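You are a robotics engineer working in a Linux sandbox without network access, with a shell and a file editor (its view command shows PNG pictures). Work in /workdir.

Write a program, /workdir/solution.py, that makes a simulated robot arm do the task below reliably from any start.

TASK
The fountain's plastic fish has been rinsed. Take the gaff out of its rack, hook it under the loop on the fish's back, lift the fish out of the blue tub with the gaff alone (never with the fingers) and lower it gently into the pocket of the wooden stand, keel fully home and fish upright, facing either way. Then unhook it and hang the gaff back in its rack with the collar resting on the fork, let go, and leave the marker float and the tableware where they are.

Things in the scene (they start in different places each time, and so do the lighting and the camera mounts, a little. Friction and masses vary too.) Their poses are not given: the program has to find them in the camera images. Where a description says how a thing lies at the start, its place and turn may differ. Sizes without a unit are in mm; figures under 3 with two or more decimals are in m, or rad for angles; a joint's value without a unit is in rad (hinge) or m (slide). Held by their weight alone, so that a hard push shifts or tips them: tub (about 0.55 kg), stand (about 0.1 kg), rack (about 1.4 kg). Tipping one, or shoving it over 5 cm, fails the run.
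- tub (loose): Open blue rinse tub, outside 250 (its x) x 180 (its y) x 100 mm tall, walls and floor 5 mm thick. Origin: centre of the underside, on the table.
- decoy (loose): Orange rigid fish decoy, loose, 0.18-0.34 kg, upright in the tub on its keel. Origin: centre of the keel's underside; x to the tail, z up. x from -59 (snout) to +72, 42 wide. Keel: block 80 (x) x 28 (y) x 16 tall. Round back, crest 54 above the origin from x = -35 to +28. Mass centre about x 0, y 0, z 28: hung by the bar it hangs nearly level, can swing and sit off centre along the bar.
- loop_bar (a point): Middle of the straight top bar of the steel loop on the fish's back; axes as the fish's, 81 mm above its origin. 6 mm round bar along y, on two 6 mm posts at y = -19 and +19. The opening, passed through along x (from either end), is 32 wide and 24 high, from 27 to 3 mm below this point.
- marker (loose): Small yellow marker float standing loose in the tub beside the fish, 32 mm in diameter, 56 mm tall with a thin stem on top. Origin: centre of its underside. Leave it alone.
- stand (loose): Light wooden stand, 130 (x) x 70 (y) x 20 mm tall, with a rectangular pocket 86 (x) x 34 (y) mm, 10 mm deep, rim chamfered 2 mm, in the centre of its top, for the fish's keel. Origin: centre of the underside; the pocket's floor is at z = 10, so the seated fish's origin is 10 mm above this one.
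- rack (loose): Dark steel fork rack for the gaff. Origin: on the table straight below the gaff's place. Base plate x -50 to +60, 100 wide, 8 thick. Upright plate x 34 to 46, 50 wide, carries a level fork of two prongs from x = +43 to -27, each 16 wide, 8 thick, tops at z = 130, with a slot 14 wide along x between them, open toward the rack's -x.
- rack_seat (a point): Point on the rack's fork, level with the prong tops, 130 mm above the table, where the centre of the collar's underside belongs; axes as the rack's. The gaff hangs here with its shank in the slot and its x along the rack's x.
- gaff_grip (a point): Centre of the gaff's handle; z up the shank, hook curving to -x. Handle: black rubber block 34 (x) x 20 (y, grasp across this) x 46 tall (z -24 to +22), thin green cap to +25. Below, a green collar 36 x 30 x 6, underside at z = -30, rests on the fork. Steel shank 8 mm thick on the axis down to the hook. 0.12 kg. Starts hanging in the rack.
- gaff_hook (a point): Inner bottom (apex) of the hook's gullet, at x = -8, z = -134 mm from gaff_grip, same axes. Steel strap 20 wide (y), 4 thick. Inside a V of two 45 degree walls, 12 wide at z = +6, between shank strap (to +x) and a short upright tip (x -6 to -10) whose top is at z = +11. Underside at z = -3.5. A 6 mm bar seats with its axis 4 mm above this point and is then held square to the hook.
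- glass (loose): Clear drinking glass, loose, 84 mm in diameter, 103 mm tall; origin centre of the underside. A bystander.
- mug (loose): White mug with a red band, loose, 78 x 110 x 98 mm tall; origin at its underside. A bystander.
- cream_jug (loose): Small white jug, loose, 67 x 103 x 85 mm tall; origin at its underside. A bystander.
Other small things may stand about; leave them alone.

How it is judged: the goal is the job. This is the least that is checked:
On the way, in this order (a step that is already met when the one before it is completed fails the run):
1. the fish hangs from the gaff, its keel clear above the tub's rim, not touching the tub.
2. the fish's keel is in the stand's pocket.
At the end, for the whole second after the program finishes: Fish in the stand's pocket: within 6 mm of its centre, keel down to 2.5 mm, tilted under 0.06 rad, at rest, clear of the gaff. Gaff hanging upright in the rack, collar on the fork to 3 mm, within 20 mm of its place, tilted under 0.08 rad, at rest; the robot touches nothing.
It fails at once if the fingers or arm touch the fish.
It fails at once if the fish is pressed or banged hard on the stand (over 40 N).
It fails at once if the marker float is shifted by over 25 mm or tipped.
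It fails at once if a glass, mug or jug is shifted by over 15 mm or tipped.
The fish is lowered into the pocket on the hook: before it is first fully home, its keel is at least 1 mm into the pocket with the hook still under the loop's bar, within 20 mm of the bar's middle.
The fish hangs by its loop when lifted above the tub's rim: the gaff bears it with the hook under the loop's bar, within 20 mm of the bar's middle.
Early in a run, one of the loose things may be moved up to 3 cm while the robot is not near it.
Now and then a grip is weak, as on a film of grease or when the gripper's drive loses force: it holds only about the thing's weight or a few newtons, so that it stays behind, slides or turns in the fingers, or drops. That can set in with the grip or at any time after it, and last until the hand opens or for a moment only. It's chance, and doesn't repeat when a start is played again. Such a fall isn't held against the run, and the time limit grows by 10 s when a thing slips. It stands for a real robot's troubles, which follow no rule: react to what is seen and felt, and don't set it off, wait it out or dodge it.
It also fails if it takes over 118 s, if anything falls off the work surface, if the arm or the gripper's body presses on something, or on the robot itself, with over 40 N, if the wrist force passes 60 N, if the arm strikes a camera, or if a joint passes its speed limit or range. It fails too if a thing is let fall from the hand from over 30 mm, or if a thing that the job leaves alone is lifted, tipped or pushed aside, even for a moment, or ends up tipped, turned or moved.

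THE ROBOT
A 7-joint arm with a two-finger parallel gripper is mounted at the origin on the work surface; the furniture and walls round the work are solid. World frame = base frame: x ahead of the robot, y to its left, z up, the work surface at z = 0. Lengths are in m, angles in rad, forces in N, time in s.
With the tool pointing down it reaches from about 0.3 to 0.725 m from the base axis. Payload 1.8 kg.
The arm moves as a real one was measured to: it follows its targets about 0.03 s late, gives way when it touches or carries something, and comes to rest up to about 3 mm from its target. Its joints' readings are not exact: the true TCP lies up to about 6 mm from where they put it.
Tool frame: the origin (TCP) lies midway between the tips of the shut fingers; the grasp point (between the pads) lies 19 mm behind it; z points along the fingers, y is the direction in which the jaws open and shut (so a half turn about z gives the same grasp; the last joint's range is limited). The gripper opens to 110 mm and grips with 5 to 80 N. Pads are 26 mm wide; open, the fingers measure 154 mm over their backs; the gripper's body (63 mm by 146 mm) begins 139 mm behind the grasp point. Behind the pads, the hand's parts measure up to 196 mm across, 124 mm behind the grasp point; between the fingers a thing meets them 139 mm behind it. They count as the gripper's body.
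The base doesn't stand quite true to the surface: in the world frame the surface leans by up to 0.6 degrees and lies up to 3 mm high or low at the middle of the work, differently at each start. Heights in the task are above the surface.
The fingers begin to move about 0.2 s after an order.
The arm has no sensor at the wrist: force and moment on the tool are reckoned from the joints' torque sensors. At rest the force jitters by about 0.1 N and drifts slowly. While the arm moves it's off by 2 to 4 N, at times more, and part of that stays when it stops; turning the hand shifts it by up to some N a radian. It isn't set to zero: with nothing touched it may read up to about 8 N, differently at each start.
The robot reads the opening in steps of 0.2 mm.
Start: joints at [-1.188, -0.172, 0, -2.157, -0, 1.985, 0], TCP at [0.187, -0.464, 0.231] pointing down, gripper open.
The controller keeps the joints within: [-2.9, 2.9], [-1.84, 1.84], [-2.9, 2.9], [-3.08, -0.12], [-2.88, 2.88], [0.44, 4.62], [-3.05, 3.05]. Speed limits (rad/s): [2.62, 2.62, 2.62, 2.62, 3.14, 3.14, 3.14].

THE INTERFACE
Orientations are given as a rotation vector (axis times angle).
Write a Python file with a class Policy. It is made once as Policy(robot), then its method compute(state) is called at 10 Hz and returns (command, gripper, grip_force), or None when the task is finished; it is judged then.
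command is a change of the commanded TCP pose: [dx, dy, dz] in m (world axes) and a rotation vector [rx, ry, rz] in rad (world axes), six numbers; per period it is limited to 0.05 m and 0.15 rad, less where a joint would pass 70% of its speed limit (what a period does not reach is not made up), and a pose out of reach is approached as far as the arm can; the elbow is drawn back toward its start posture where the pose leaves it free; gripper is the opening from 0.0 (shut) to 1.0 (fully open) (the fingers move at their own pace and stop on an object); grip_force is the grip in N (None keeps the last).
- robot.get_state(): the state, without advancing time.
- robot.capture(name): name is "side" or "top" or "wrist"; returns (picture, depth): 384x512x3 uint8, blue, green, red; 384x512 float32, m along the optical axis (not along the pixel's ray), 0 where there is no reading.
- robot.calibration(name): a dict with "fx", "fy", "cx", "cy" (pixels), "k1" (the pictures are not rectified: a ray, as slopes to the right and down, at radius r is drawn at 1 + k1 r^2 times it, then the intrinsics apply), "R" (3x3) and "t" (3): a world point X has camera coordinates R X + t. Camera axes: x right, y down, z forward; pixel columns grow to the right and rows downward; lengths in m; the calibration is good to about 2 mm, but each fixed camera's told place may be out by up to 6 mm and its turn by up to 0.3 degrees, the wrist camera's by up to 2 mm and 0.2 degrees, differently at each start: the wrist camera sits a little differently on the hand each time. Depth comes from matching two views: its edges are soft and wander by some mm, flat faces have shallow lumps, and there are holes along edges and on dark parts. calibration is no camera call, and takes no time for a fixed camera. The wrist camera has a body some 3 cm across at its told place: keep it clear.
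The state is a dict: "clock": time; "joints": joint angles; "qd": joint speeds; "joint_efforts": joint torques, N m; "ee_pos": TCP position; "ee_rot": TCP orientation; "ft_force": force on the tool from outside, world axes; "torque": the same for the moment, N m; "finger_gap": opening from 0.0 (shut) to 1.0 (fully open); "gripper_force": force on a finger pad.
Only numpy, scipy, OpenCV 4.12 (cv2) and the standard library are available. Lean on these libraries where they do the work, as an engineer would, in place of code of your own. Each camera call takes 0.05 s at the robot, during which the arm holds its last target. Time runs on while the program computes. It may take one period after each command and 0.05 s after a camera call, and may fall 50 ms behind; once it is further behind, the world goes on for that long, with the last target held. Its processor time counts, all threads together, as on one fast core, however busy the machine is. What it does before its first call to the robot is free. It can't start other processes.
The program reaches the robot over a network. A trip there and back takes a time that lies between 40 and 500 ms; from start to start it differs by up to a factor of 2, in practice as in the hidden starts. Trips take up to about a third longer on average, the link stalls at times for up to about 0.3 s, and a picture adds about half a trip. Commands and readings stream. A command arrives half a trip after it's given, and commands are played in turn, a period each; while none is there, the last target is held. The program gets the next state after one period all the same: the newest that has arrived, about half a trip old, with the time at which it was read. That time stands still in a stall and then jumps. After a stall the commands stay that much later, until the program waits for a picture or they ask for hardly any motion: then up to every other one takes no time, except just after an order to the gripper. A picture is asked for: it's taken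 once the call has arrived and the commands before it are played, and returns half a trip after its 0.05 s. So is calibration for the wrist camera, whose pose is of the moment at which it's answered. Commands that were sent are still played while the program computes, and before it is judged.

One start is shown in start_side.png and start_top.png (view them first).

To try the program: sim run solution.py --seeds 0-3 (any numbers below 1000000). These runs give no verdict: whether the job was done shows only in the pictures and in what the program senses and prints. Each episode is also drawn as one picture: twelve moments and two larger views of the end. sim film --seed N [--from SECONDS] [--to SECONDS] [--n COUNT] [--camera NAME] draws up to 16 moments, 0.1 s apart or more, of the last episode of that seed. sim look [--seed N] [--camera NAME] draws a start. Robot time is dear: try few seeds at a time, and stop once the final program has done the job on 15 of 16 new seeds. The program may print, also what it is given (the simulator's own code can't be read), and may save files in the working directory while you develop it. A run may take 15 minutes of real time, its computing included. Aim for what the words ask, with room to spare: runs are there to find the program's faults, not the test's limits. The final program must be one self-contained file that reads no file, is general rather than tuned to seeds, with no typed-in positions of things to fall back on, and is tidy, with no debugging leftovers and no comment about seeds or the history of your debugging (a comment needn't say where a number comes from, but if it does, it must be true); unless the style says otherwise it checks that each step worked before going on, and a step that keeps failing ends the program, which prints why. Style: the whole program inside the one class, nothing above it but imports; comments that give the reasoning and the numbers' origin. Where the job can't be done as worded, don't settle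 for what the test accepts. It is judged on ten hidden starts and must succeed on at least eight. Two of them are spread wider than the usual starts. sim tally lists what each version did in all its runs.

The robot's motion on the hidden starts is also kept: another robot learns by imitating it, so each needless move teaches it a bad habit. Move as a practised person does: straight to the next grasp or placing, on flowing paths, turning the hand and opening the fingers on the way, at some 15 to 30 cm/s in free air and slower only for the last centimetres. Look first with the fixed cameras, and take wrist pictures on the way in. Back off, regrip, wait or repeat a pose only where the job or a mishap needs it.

View /workdir/start_side.png

View /workdir/start_top.png

```bash
cd /workdir; ls -la; sim --help; sim run --help; sim film --help; sim look --help; nproc; python3 -c "import scipy,sys;print(scipy.__version__,sys.version)"; pip list 2>/dev/null
```

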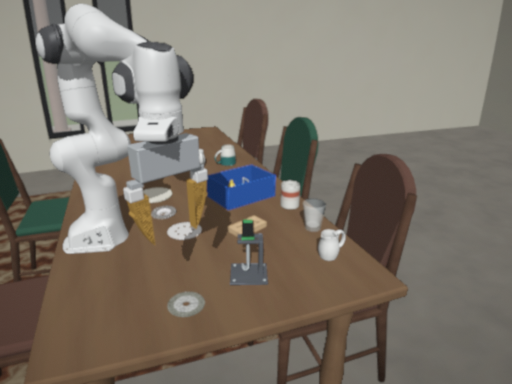

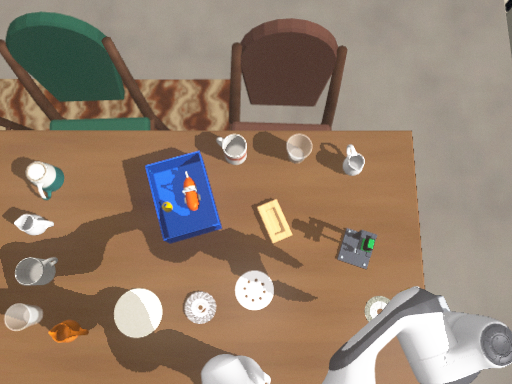

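```text
total 500
drwxr-xr-x  3 agent agent   4096 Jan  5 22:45 .
drwxr-xr-x 23 root  root    4096 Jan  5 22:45 ..
drwxr-xr-x  2 agent agent   4096 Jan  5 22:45 pics
-rw-r--r--  1 agent agent 199471 Jan  1  1970 start_side.png
-rw-r--r--  1 agent agent 297740 Jan  1  1970 start_top.png
usage: sim [-h] {run,look,film,tally} ...

positional arguments:
  {run,look,film,tally}

options:
  -h, --help            show this help message and exit
usage: sim run [-h] [--seeds SEEDS] [--film] program

positional arguments:
  program

options:
  -h, --help     show this help message and exit
  --seeds SEEDS
  --film
usage: sim film [-h] [--seed SEED] [--from START] [--to STOP] [--n N]
                [--camera CAMERA]

options:
  -h, --help       show this help message and exit
  --seed SEED
  --from START
  --to STOP
  --n N
  --camera CAMERA
usage: sim look [-h] [--seed SEED] [--camera CAMERA]

options:
  -h, --help       show this help message and exit
  --seed SEED
  --camera CAMERA
4
1.16.1 3.13.15 (main, Aug  5 2026, 12:25:43) [GCC 15.3.0]
```

```bash
cd /workdir; mkdir -p data; cat > cap.py <<'E'
import numpy as np, pickle, time, os
class Policy:
    def __init__(s, robot):
        s.r=robot
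        d={}
        d['s0']=robot.get_state()
        for n in ['top','side','wrist']:
            d[n]=robot.capture(n); d[n+'_c']=robot.calibration(n)
            print(n, robot.get_state()['clock'])
        d['top2']=robot.capture('top')
        d['s']=robot.get_state()
        k=0
        print(os.getcwd())
        fn='/workdir/data/cap_%.5f.pkl'%d['top_c']['t'][0]
        pickle.dump(d,open(fn,'wb'))
        print(fn,d['s'],d['top_c'],d['side_c'],d['wrist_c'])
    def compute(s,st): return None
E
time sim run cap.py --seeds 0-5; ls data pics; for i in 6 7; do sim look --seed $i --camera top; done
```

```text
seed 0: ran (2.61 s)
  peaks (forces smoothed over 0.04 s; joint_speed as a share of its limit): {'wrist_N': 0.05, 'joint_speed': 0.0}
  printed:
    top 0.2083
    side 0.5
    wrist 0.95
    /workdir
    /workdir/data/cap_-0.01461.pkl {'clock': 1.225, 'joints': array([-1.18800077e+00, -1.72021607e-01,  4.53583946e-06, -2.15899852e+00,
           -8.11611933e-05,  1.98592317e+00,  3.18227662e-07]), 'qd': array([0.00083824, 0.00065217, 0.00086455, 0.00089108, 0.00055328,
           0.00186037, 0.0010179 ]), 'joint_efforts': array([ -1.34837685, -29.05236117,  -1.53984328,  27.98383552,
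             0.41227833,   3.45003557,   0.09567089]), 'ee_pos': array([ 0.18651342, -0.46326146,  0.23028351]), 'ee_rot': array([-2.60305912e+00,  1.75794509e+00,  1.43741966e-03]), 'ft_force': array([ 1.91765676,  1.87326622, -3.21922481]), 'torque': array([ 0.30162703, -0.1665069 ,  0.08226704]), 'gripper_force': 0.0, 'finger_gap': 1.000579185520362} {'fx': 425.9569373585425, 'fy': 425.9569373585425, 'cx': 255.20998937222043, 'cy': 197.1636332721241, 'k1': 0.018062884745034993, 'R': array([[ 0.00259732, -0.99999133, -0.0032537 ],
           [-0.98462901, -0.00198916, -0.17464753],
           [ 0.17463954,  0.00365731, -0.98462564]]), 't': array([-0.01461266,  0.55613356,  1.33717274])} {'fx': 359.5978956663322, 'fy': 359.5978956663322, 'cx': 250.24492894491667, 'cy': 191.03749074665896, 'k1': -0.0791783299293593, 'R': array([[ 0.93777983, -0.34639675, -0.02404767],
           [-0.15005433, -0.34182996, -0.92770468],
           [ 0.31313367,  0.87359119, -0.37253957]]), 't': array([-0.50431556,  0.17755646,  1.27780037])} {'fx': 375.009976499411, 'fy': 375.009976499411, 'cx': 254.48486586781334, 'cy': 195.77161132487555, 'k1': -0.0714744739625555, 'R': array([[-9.27258847e-01, -3.74420641e-01, -4.62725682e-04],
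           [-3.65893137e-01,  9.05876702e-01,  2.13329822e-01],
           [-7.94559164e-02,  1.97981273e-01, -9.76980129e-01]]), 't': array([-0.00880423,  0.46042338,  0.56133378])}
seed 1: ran (2.69 s)
  peaks (forces smoothed over 0.04 s; joint_speed as a share of its limit): {'wrist_N': 0.05, 'joint_speed': 0.0}
  printed:
    top 0.225
    side 0.5333
    wrist 1.0
    /workdir
    /workdir/data/cap_-0.02063.pkl {'clock': 1.3083, 'joints': array([-1.18800111e+00, -1.72016236e-01,  1.12629793e-05, -2.15899718e+00,
           -7.08389330e-05,  1.98592714e+00, -5.35793199e-07]), 'qd': array([-0.00195763, -0.00059911,  0.00113024, -0.00041025,  0.00151779,
            0.00100812, -0.00027255]), 'joint_efforts': array([ 8.58725435e-01, -2.81917283e+01,  7.38150838e-01,  2.58877012e+01,
            8.29399781e-01,  2.59883537e+00,  2.38305627e-02]), 'ee_pos': array([ 0.18651946, -0.46326055,  0.23028181]), 'ee_rot': array([-2.60305602e+00,  1.75793735e+00,  1.43019492e-03]), 'ft_force': array([-0.15578201, -2.83981108, -0.75716152]), 'torque': array([ 0.00447508,  0.01150371, -0.03032186]), 'gripper_force': 0.0, 'finger_gap': 1.000579185520362} {'fx': 425.9569373585425, 'fy': 425.9569373585425, 'cx': 255.20998937222043, 'cy': 197.1636332721241, 'k1': 0.018062884745034993, 'R': array([[-0.01906865, -0.9998079 ,  0.00453369],
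           [-0.989627  ,  0.0182283 , -0.14249959],
           [ 0.14238957, -0.00720394, -0.98978448]]), 't': array([-0.02062547,  0.52292921,  1.34720603])} {'fx': 359.5978956663322, 'fy': 359.5978956663322, 'cx': 250.24492894491667, 'cy': 191.03749074665896, 'k1': -0.0791783299293593, 'R': array([[ 0.94230396, -0.33428782, -0.01774514],
           [-0.15254286, -0.38160028, -0.91165339],
           [ 0.29798307,  0.8617615 , -0.41057668]]), 't': array([-0.51191522,  0.15399642,  1.28694859])} {'fx': 375.009976499411, 'fy': 375.009976499411, 'cx': 254.48486586781334, 'cy': 195.77161132487555, 'k1': -0.0714744739625555, 'R': array([[-9.27257710e-01, -3.74423448e-01, -4.70068615e-04],
           [-3.65897310e-01,  9.05874949e-01,  2.13330112e-01],
           [-7.94499725e-02,  1.97983988e-01, -9.76980062e-01]]), 't': array([-0.00879556,  0.46042471,  0.5613312 ])}
seed 2: ran (2.58 s)
  peaks (forces smoothed over 0.04 s; joint_speed as a share of its limit): {'wrist_N': 0.04, 'joint_speed': 0.0}
  printed:
    top 0.2
    side 0.4833
    wrist 0.9167
    /workdir
    /workdir/data/cap_-0.00887.pkl {'clock': 1.2, 'joints': array([-1.18800120e+00, -1.72019618e-01,  3.10022875e-06, -2.15899813e+00,
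           -8.20307660e-05,  1.98592387e+00,  2.01303405e-06]), 'qd': array([-1.10308313e-03,  1.18094071e-03, -5.22402104e-04,  5.23513744e-04,
           -6.11177276e-05,  1.90216459e-04, -9.54776722e-04]), 'joint_efforts': array([-6.74450902e-03, -2.88947777e+01, -1.54538919e-01,  2.73601755e+01,
            5.11380426e-01,  3.12297748e+00,  1.15058090e-01]), 'ee_pos': array([ 0.18651244, -0.46326208,  0.23028277]), 'ee_rot': array([-2.60305628e+00,  1.75794921e+00,  1.43905521e-03]), 'ft_force': array([-0.15180124, -0.32112157, -2.97873324]), 'torque': array([ 0.07870799, -0.22254912,  0.02268847]), 'gripper_force': 0.0, 'finger_gap': 1.000579185520362} {'fx': 425.9569373585425, 'fy': 425.9569373585425, 'cx': 255.20998937222043, 'cy': 197.1636332721241, 'k1': 0.018062884745034993, 'R': array([[-0.02903632, -0.99946931, -0.01476461],
           [-0.98465419,  0.03114258, -0.17171563],
           [ 0.17208431,  0.00955204, -0.98503591]]), 't': array([-0.00886706,  0.54030252,  1.36197739])} {'fx': 359.5978956663322, 'fy': 359.5978956663322, 'cx': 250.24492894491667, 'cy': 191.03749074665896, 'k1': -0.0791783299293593, 'R': array([[ 0.94241363, -0.33398922, -0.01754302],
           [-0.13809427, -0.34081363, -0.92993335],
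           [ 0.30460881,  0.87880446, -0.36730941]]), 't': array([-0.51390589,  0.1933047 ,  1.28076361])} {'fx': 375.009976499411, 'fy': 375.009976499411, 'cx': 254.48486586781334, 'cy': 195.77161132487555, 'k1': -0.0714744739625555, 'R': array([[-9.27258771e-01, -3.74420832e-01, -4.60883963e-04],
           [-3.65892976e-01,  9.05876817e-01,  2.13329610e-01],
           [-7.94575459e-02,  1.97980386e-01, -9.76980176e-01]]), 't': array([-0.00880052,  0.4604264 ,  0.56132946])}
seed 3: ran (2.78 s)
  peaks (forces smoothed over 0.04 s; joint_speed as a share of its limit): {'wrist_N': 0.03, 'joint_speed': 0.0}
  printed:
    top 0.2333
    side 0.5583
    wrist 1.0667
    /workdir
    /workdir/data/cap_-0.01860.pkl {'clock': 1.3917, 'joints': array([-1.18799967e+00, -1.72014707e-01,  3.30117895e-06, -2.15899295e+00,
           -8.82100851e-05,  1.98592615e+00, -1.33112052e-06]), 'qd': array([ 5.10146429e-05,  1.66537753e-03,  1.53159609e-03, -8.66083147e-04,
           -2.99908234e-04,  5.70498790e-04,  2.77070466e-04]), 'joint_efforts': array([ -1.00014936, -26.81010198,  -1.23320063,  25.23613816,
             0.65946615,   2.69961997,   0.12891602]), 'ee_pos': array([ 0.18651255, -0.46326474,  0.23028296]), 'ee_rot': array([-2.60306802e+00,  1.75794279e+00,  1.44075313e-03]), 'ft_force': array([1.23957643, 0.67871219, 1.37601295]), 'torque': array([-0.01391215, -0.08613054,  0.05226342]), 'gripper_force': 0.0, 'finger_gap': 1.000579185520362} {'fx': 425.9569373585425, 'fy': 425.9569373585425, 'cx': 255.20998937222043, 'cy': 197.1636332721241, 'k1': 0.018062884745034993, 'R': array([[-0.01229801, -0.99989476, -0.007696  ],
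           [-0.98579609,  0.01341313, -0.16741013],
           [ 0.16749574,  0.00552788, -0.9858573 ]]), 't': array([-0.01860447,  0.5358099 ,  1.35521162])} {'fx': 359.5978956663322, 'fy': 359.5978956663322, 'cx': 250.24492894491667, 'cy': 191.03749074665896, 'k1': -0.0791783299293593, 'R': array([[ 0.94284099, -0.33127375,  0.0361742 ],
           [-0.09629261, -0.37475128, -0.92211128],
           [ 0.31902759,  0.865921  , -0.38523009]]), 't': array([-0.51819466,  0.13527778,  1.28204987])} {'fx': 375.009976499411, 'fy': 375.009976499411, 'cx': 254.48486586781334, 'cy': 195.77161132487555, 'k1': -0.0714744739625555, 'R': array([[-9.27258735e-01, -3.74420926e-01, -4.56498099e-04],
           [-3.65892220e-01,  9.05877180e-01,  2.13329366e-01],
           [-7.94614477e-02,  1.97978547e-01, -9.76980232e-01]]), 't': array([-0.00880764,  0.46042657,  0.56133267])}
seed 4: ran (3.13 s)
  peaks (forces smoothed over 0.04 s; joint_speed as a share of its limit): {'wrist_N': 0.08, 'joint_speed': 0.0}
  printed:
    top 0.2833
    side 0.6917
    wrist 1.3167
    /workdir
    /workdir/data/cap_-0.01755.pkl {'clock': 1.7083, 'joints': array([-1.18799993e+00, -1.72013687e-01,  1.14076122e-05, -2.15899380e+00,
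           -7.07156559e-05,  1.98592605e+00,  1.07346509e-06]), 'qd': array([-4.43066030e-04, -4.82179771e-05,  2.21557720e-03, -5.96081673e-04,
           -1.27230208e-03, -6.05274909e-04,  6.89734303e-05]), 'joint_efforts': array([  1.92644251, -27.87914911,   1.80529277,  26.5171117 ,
             1.58500328,   3.07330732,   0.27878369]), 'ee_pos': array([ 0.1865204 , -0.46326104,  0.23028204]), 'ee_rot': array([-2.60305554e+00,  1.75793768e+00,  1.43046362e-03]), 'ft_force': array([-3.84261883, -0.90650426, -0.84679833]), 'torque': array([-0.16161836,  0.53867949,  0.16606347]), 'gripper_force': 0.0, 'finger_gap': 1.000579185520362} {'fx': 425.9569373585425, 'fy': 425.9569373585425, 'cx': 255.20998937222043, 'cy': 197.1636332721241, 'k1': 0.018062884745034993, 'R': array([[-0.03252015, -0.99945662,  0.00537663],
           [-0.98477517,  0.03112241, -0.17102416],
           [ 0.1707639 , -0.0108565 , -0.98525216]]), 't': array([-0.01755023,  0.56045075,  1.33092589])} {'fx': 359.5978956663322, 'fy': 359.5978956663322, 'cx': 250.24492894491667, 'cy': 191.03749074665896, 'k1': -0.0791783299293593, 'R': array([[ 0.94079604, -0.33864384,  0.01493851],
           [-0.1194038 , -0.37232007, -0.92039149],
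           [ 0.31724682,  0.86411696, -0.3907126 ]]), 't': array([-0.52616852,  0.17017901,  1.27819049])} {'fx': 375.009976499411, 'fy': 375.009976499411, 'cx': 254.48486586781334, 'cy': 195.77161132487555, 'k1': -0.0714744739625555, 'R': array([[-9.27258130e-01, -3.74422410e-01, -4.69041139e-04],
           [-3.65896100e-01,  9.05875460e-01,  2.13330013e-01],
           [-7.94506446e-02,  1.97983609e-01, -9.76980085e-01]]), 't': array([-0.00879608,  0.46042443,  0.56133073])}
seed 5: ran (3.38 s)
  peaks (forces smoothed over 0.04 s; joint_speed as a share of its limit): {'wrist_N': 0.05, 'joint_speed': 0.0}
  printed:
    top 0.3167
    side 0.775
    wrist 1.5
    /workdir
    /workdir/data/cap_-0.01814.pkl {'clock': 1.95, 'joints': array([-1.18799774e+00, -1.72020609e-01,  3.97801851e-06, -2.15899697e+00,
           -8.08067538e-05,  1.98592511e+00, -1.81866427e-06]), 'qd': array([-1.37024546e-03, -3.20382763e-04,  5.12984834e-04, -1.68497015e-04,
           -4.44878663e-04,  4.28479838e-05, -8.70917910e-04]), 'joint_efforts': array([  0.66305815, -27.20214959,   0.38077245,  25.36179959,
             1.1675214 ,   2.00492088,  -0.06876704]), 'ee_pos': array([ 0.18651513, -0.46326211,  0.23028392]), 'ee_rot': array([-2.60306392e+00,  1.75793985e+00,  1.43380057e-03]), 'ft_force': array([-0.29784782, -2.21614925, -0.66395067]), 'torque': array([-0.80204524,  0.16143304, -0.19632295]), 'gripper_force': 0.0, 'finger_gap': 1.000579185520362} {'fx': 425.9569373585425, 'fy': 425.9569373585425, 'cx': 255.20998937222043, 'cy': 197.1636332721241, 'k1': 0.018062884745034993, 'R': array([[-0.01963915, -0.99977611, -0.00787626],
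           [-0.98313727,  0.02074365, -0.18168876],
           [ 0.18181147,  0.00417523, -0.98332454]]), 't': array([-0.01814453,  0.54655269,  1.35564652])} {'fx': 359.5978956663322, 'fy': 359.5978956663322, 'cx': 250.24492894491667, 'cy': 191.03749074665896, 'k1': -0.0791783299293593, 'R': array([[ 0.948681  , -0.31544857, -0.02228374],
           [-0.13688448, -0.3461004 , -0.92815794],
           [ 0.28507368,  0.88357609, -0.37151889]]), 't': array([-0.49772925,  0.1744201 ,  1.29109615])} {'fx': 375.009976499411, 'fy': 375.009976499411, 'cx': 254.48486586781334, 'cy': 195.77161132487555, 'k1': -0.0714744739625555, 'R': array([[-9.27258791e-01, -3.74420780e-01, -4.61652261e-04],
           [-3.65893069e-01,  9.05876752e-01,  2.13329726e-01],
           [-7.94568826e-02,  1.97980780e-01, -9.76980151e-01]]), 't': array([-0.00880157,  0.46042556,  0.56133106])}
6 run
data:
cap_-0.00887.pkl
cap_-0.01461.pkl
cap_-0.01755.pkl
cap_-0.01814.pkl
cap_-0.01860.pkl
cap_-0.02063.pkl

pics:
picture: /workdir/pics/look_1.png
picture: /workdir/pics/look_2.png

real	0m16.524s
user	0m0.036s
sys	0m0.000s
```

```bash
cd /workdir; cat > v.py <<'E'
import pickle,glob,cv2,numpy as np,os
fs=sorted(glob.glob('data/cap*.pkl'),key=os.path.getmtime)
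D=[pickle.load(open(f,'rb')) for f in fs]
cv2.imwrite('a.png',np.vstack([np.hstack([d['top'][0] for d in D[i:i+3]]) for i in (0,3)]))
d=D[0]
def col(z,a,b): 
    c=cv2.applyColorMap(np.clip((z-a)/(b-a)*255,0,255).astype('u1'),cv2.COLORMAP_TURBO);c[z==0]=0;return c
cv2.imwrite('b.png',np.vstack([np.hstack([d[n][0] for n in ('top','side','wrist')]),np.hstack([col(d['top'][1],1.15,1.5),col(d['side'][1],.6,1.8),col(d['wrist'][1],.1,.6)])]))
from scipy.spatial.transform import Rotation as Ro
s=d['s'];c=d['wrist_c'];R=Ro.from_rotvec(s['ee_rot']).as_matrix()
print(R, R.T@(-c['R'].T@c['t']-s['ee_pos']), R.T@c['R'].T)
for n in('top','side'): c=d[n+'_c'];print(-c['R'].T@c['t'])
E
python3 v.py
```

View /workdir/a.png

View /workdir/b.png

```text
[[ 3.73553220e-01 -9.27608631e-01 -4.68377598e-04]
 [-9.27608153e-01 -3.73553505e-01  9.45586354e-04]
 [-1.05209816e-03  8.12440512e-05 -9.99999443e-01]] [ 0.06995246  0.00845475 -0.21997446] [[ 9.35897759e-04 -9.77203718e-01 -2.12301715e-01]
 [ 9.99999418e-01  1.02851773e-03 -3.25829366e-04]
 [ 5.36757746e-04 -2.12301287e-01  9.77204112e-01]]
[ 0.30097833 -0.03328085  1.4256021 ]
[ 0.09259214 -1.23112267  0.63737063]
```

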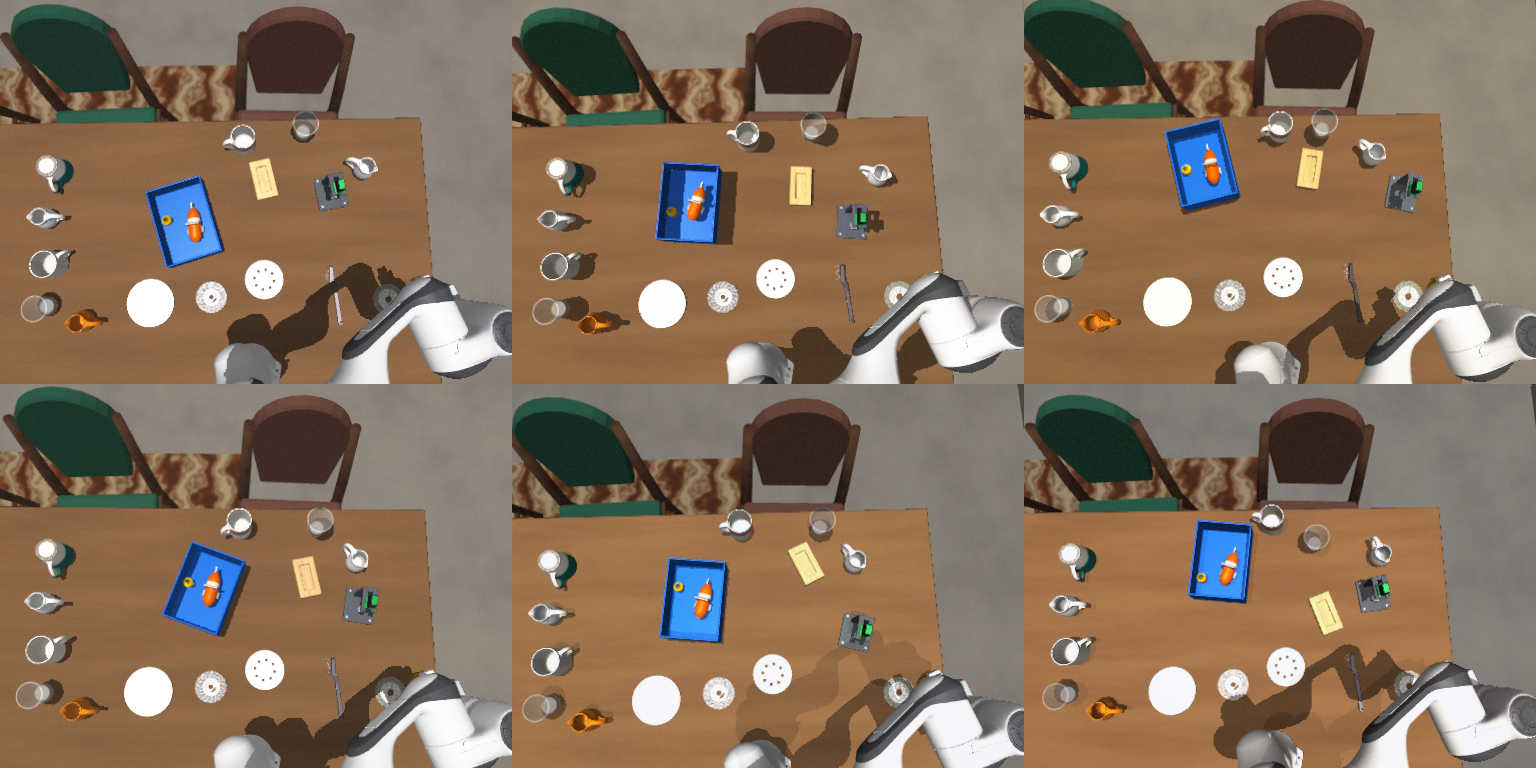

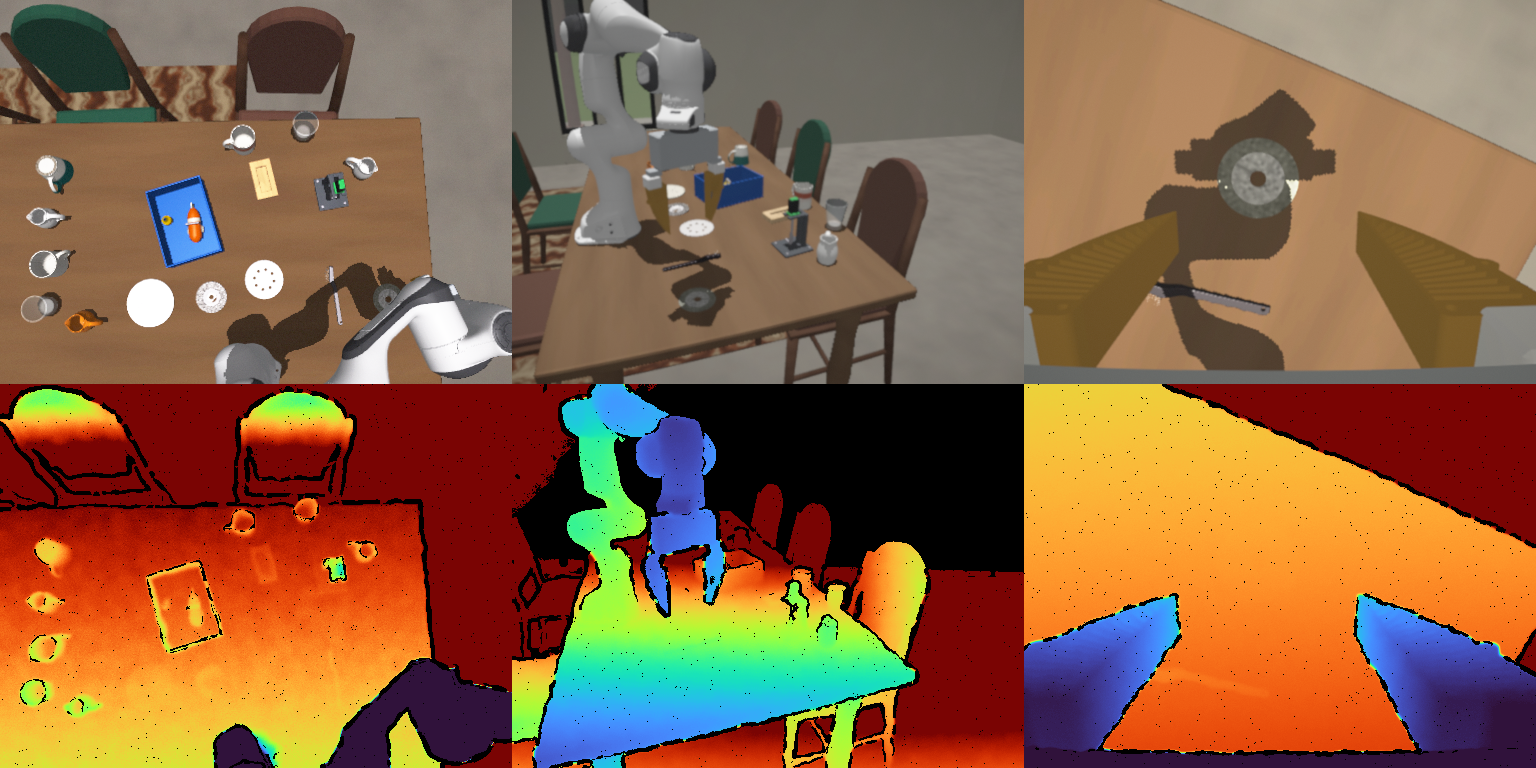

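```bash
cd /workdir; cat >> v.py <<'E'
def z(im,x,y,w,h,k): return cv2.resize(im[y:y+h,x:x+w],None,fx=k,fy=k,interpolation=cv2.INTER_CUBIC)
cv2.imwrite('a.png',np.vstack([z(D[0]['top'][0],135,145,250,125,6),z(D[0]['side'][0],150,160,250,110,6)]))
E
python3 v.py >/dev/null
```

View /workdir/a.png

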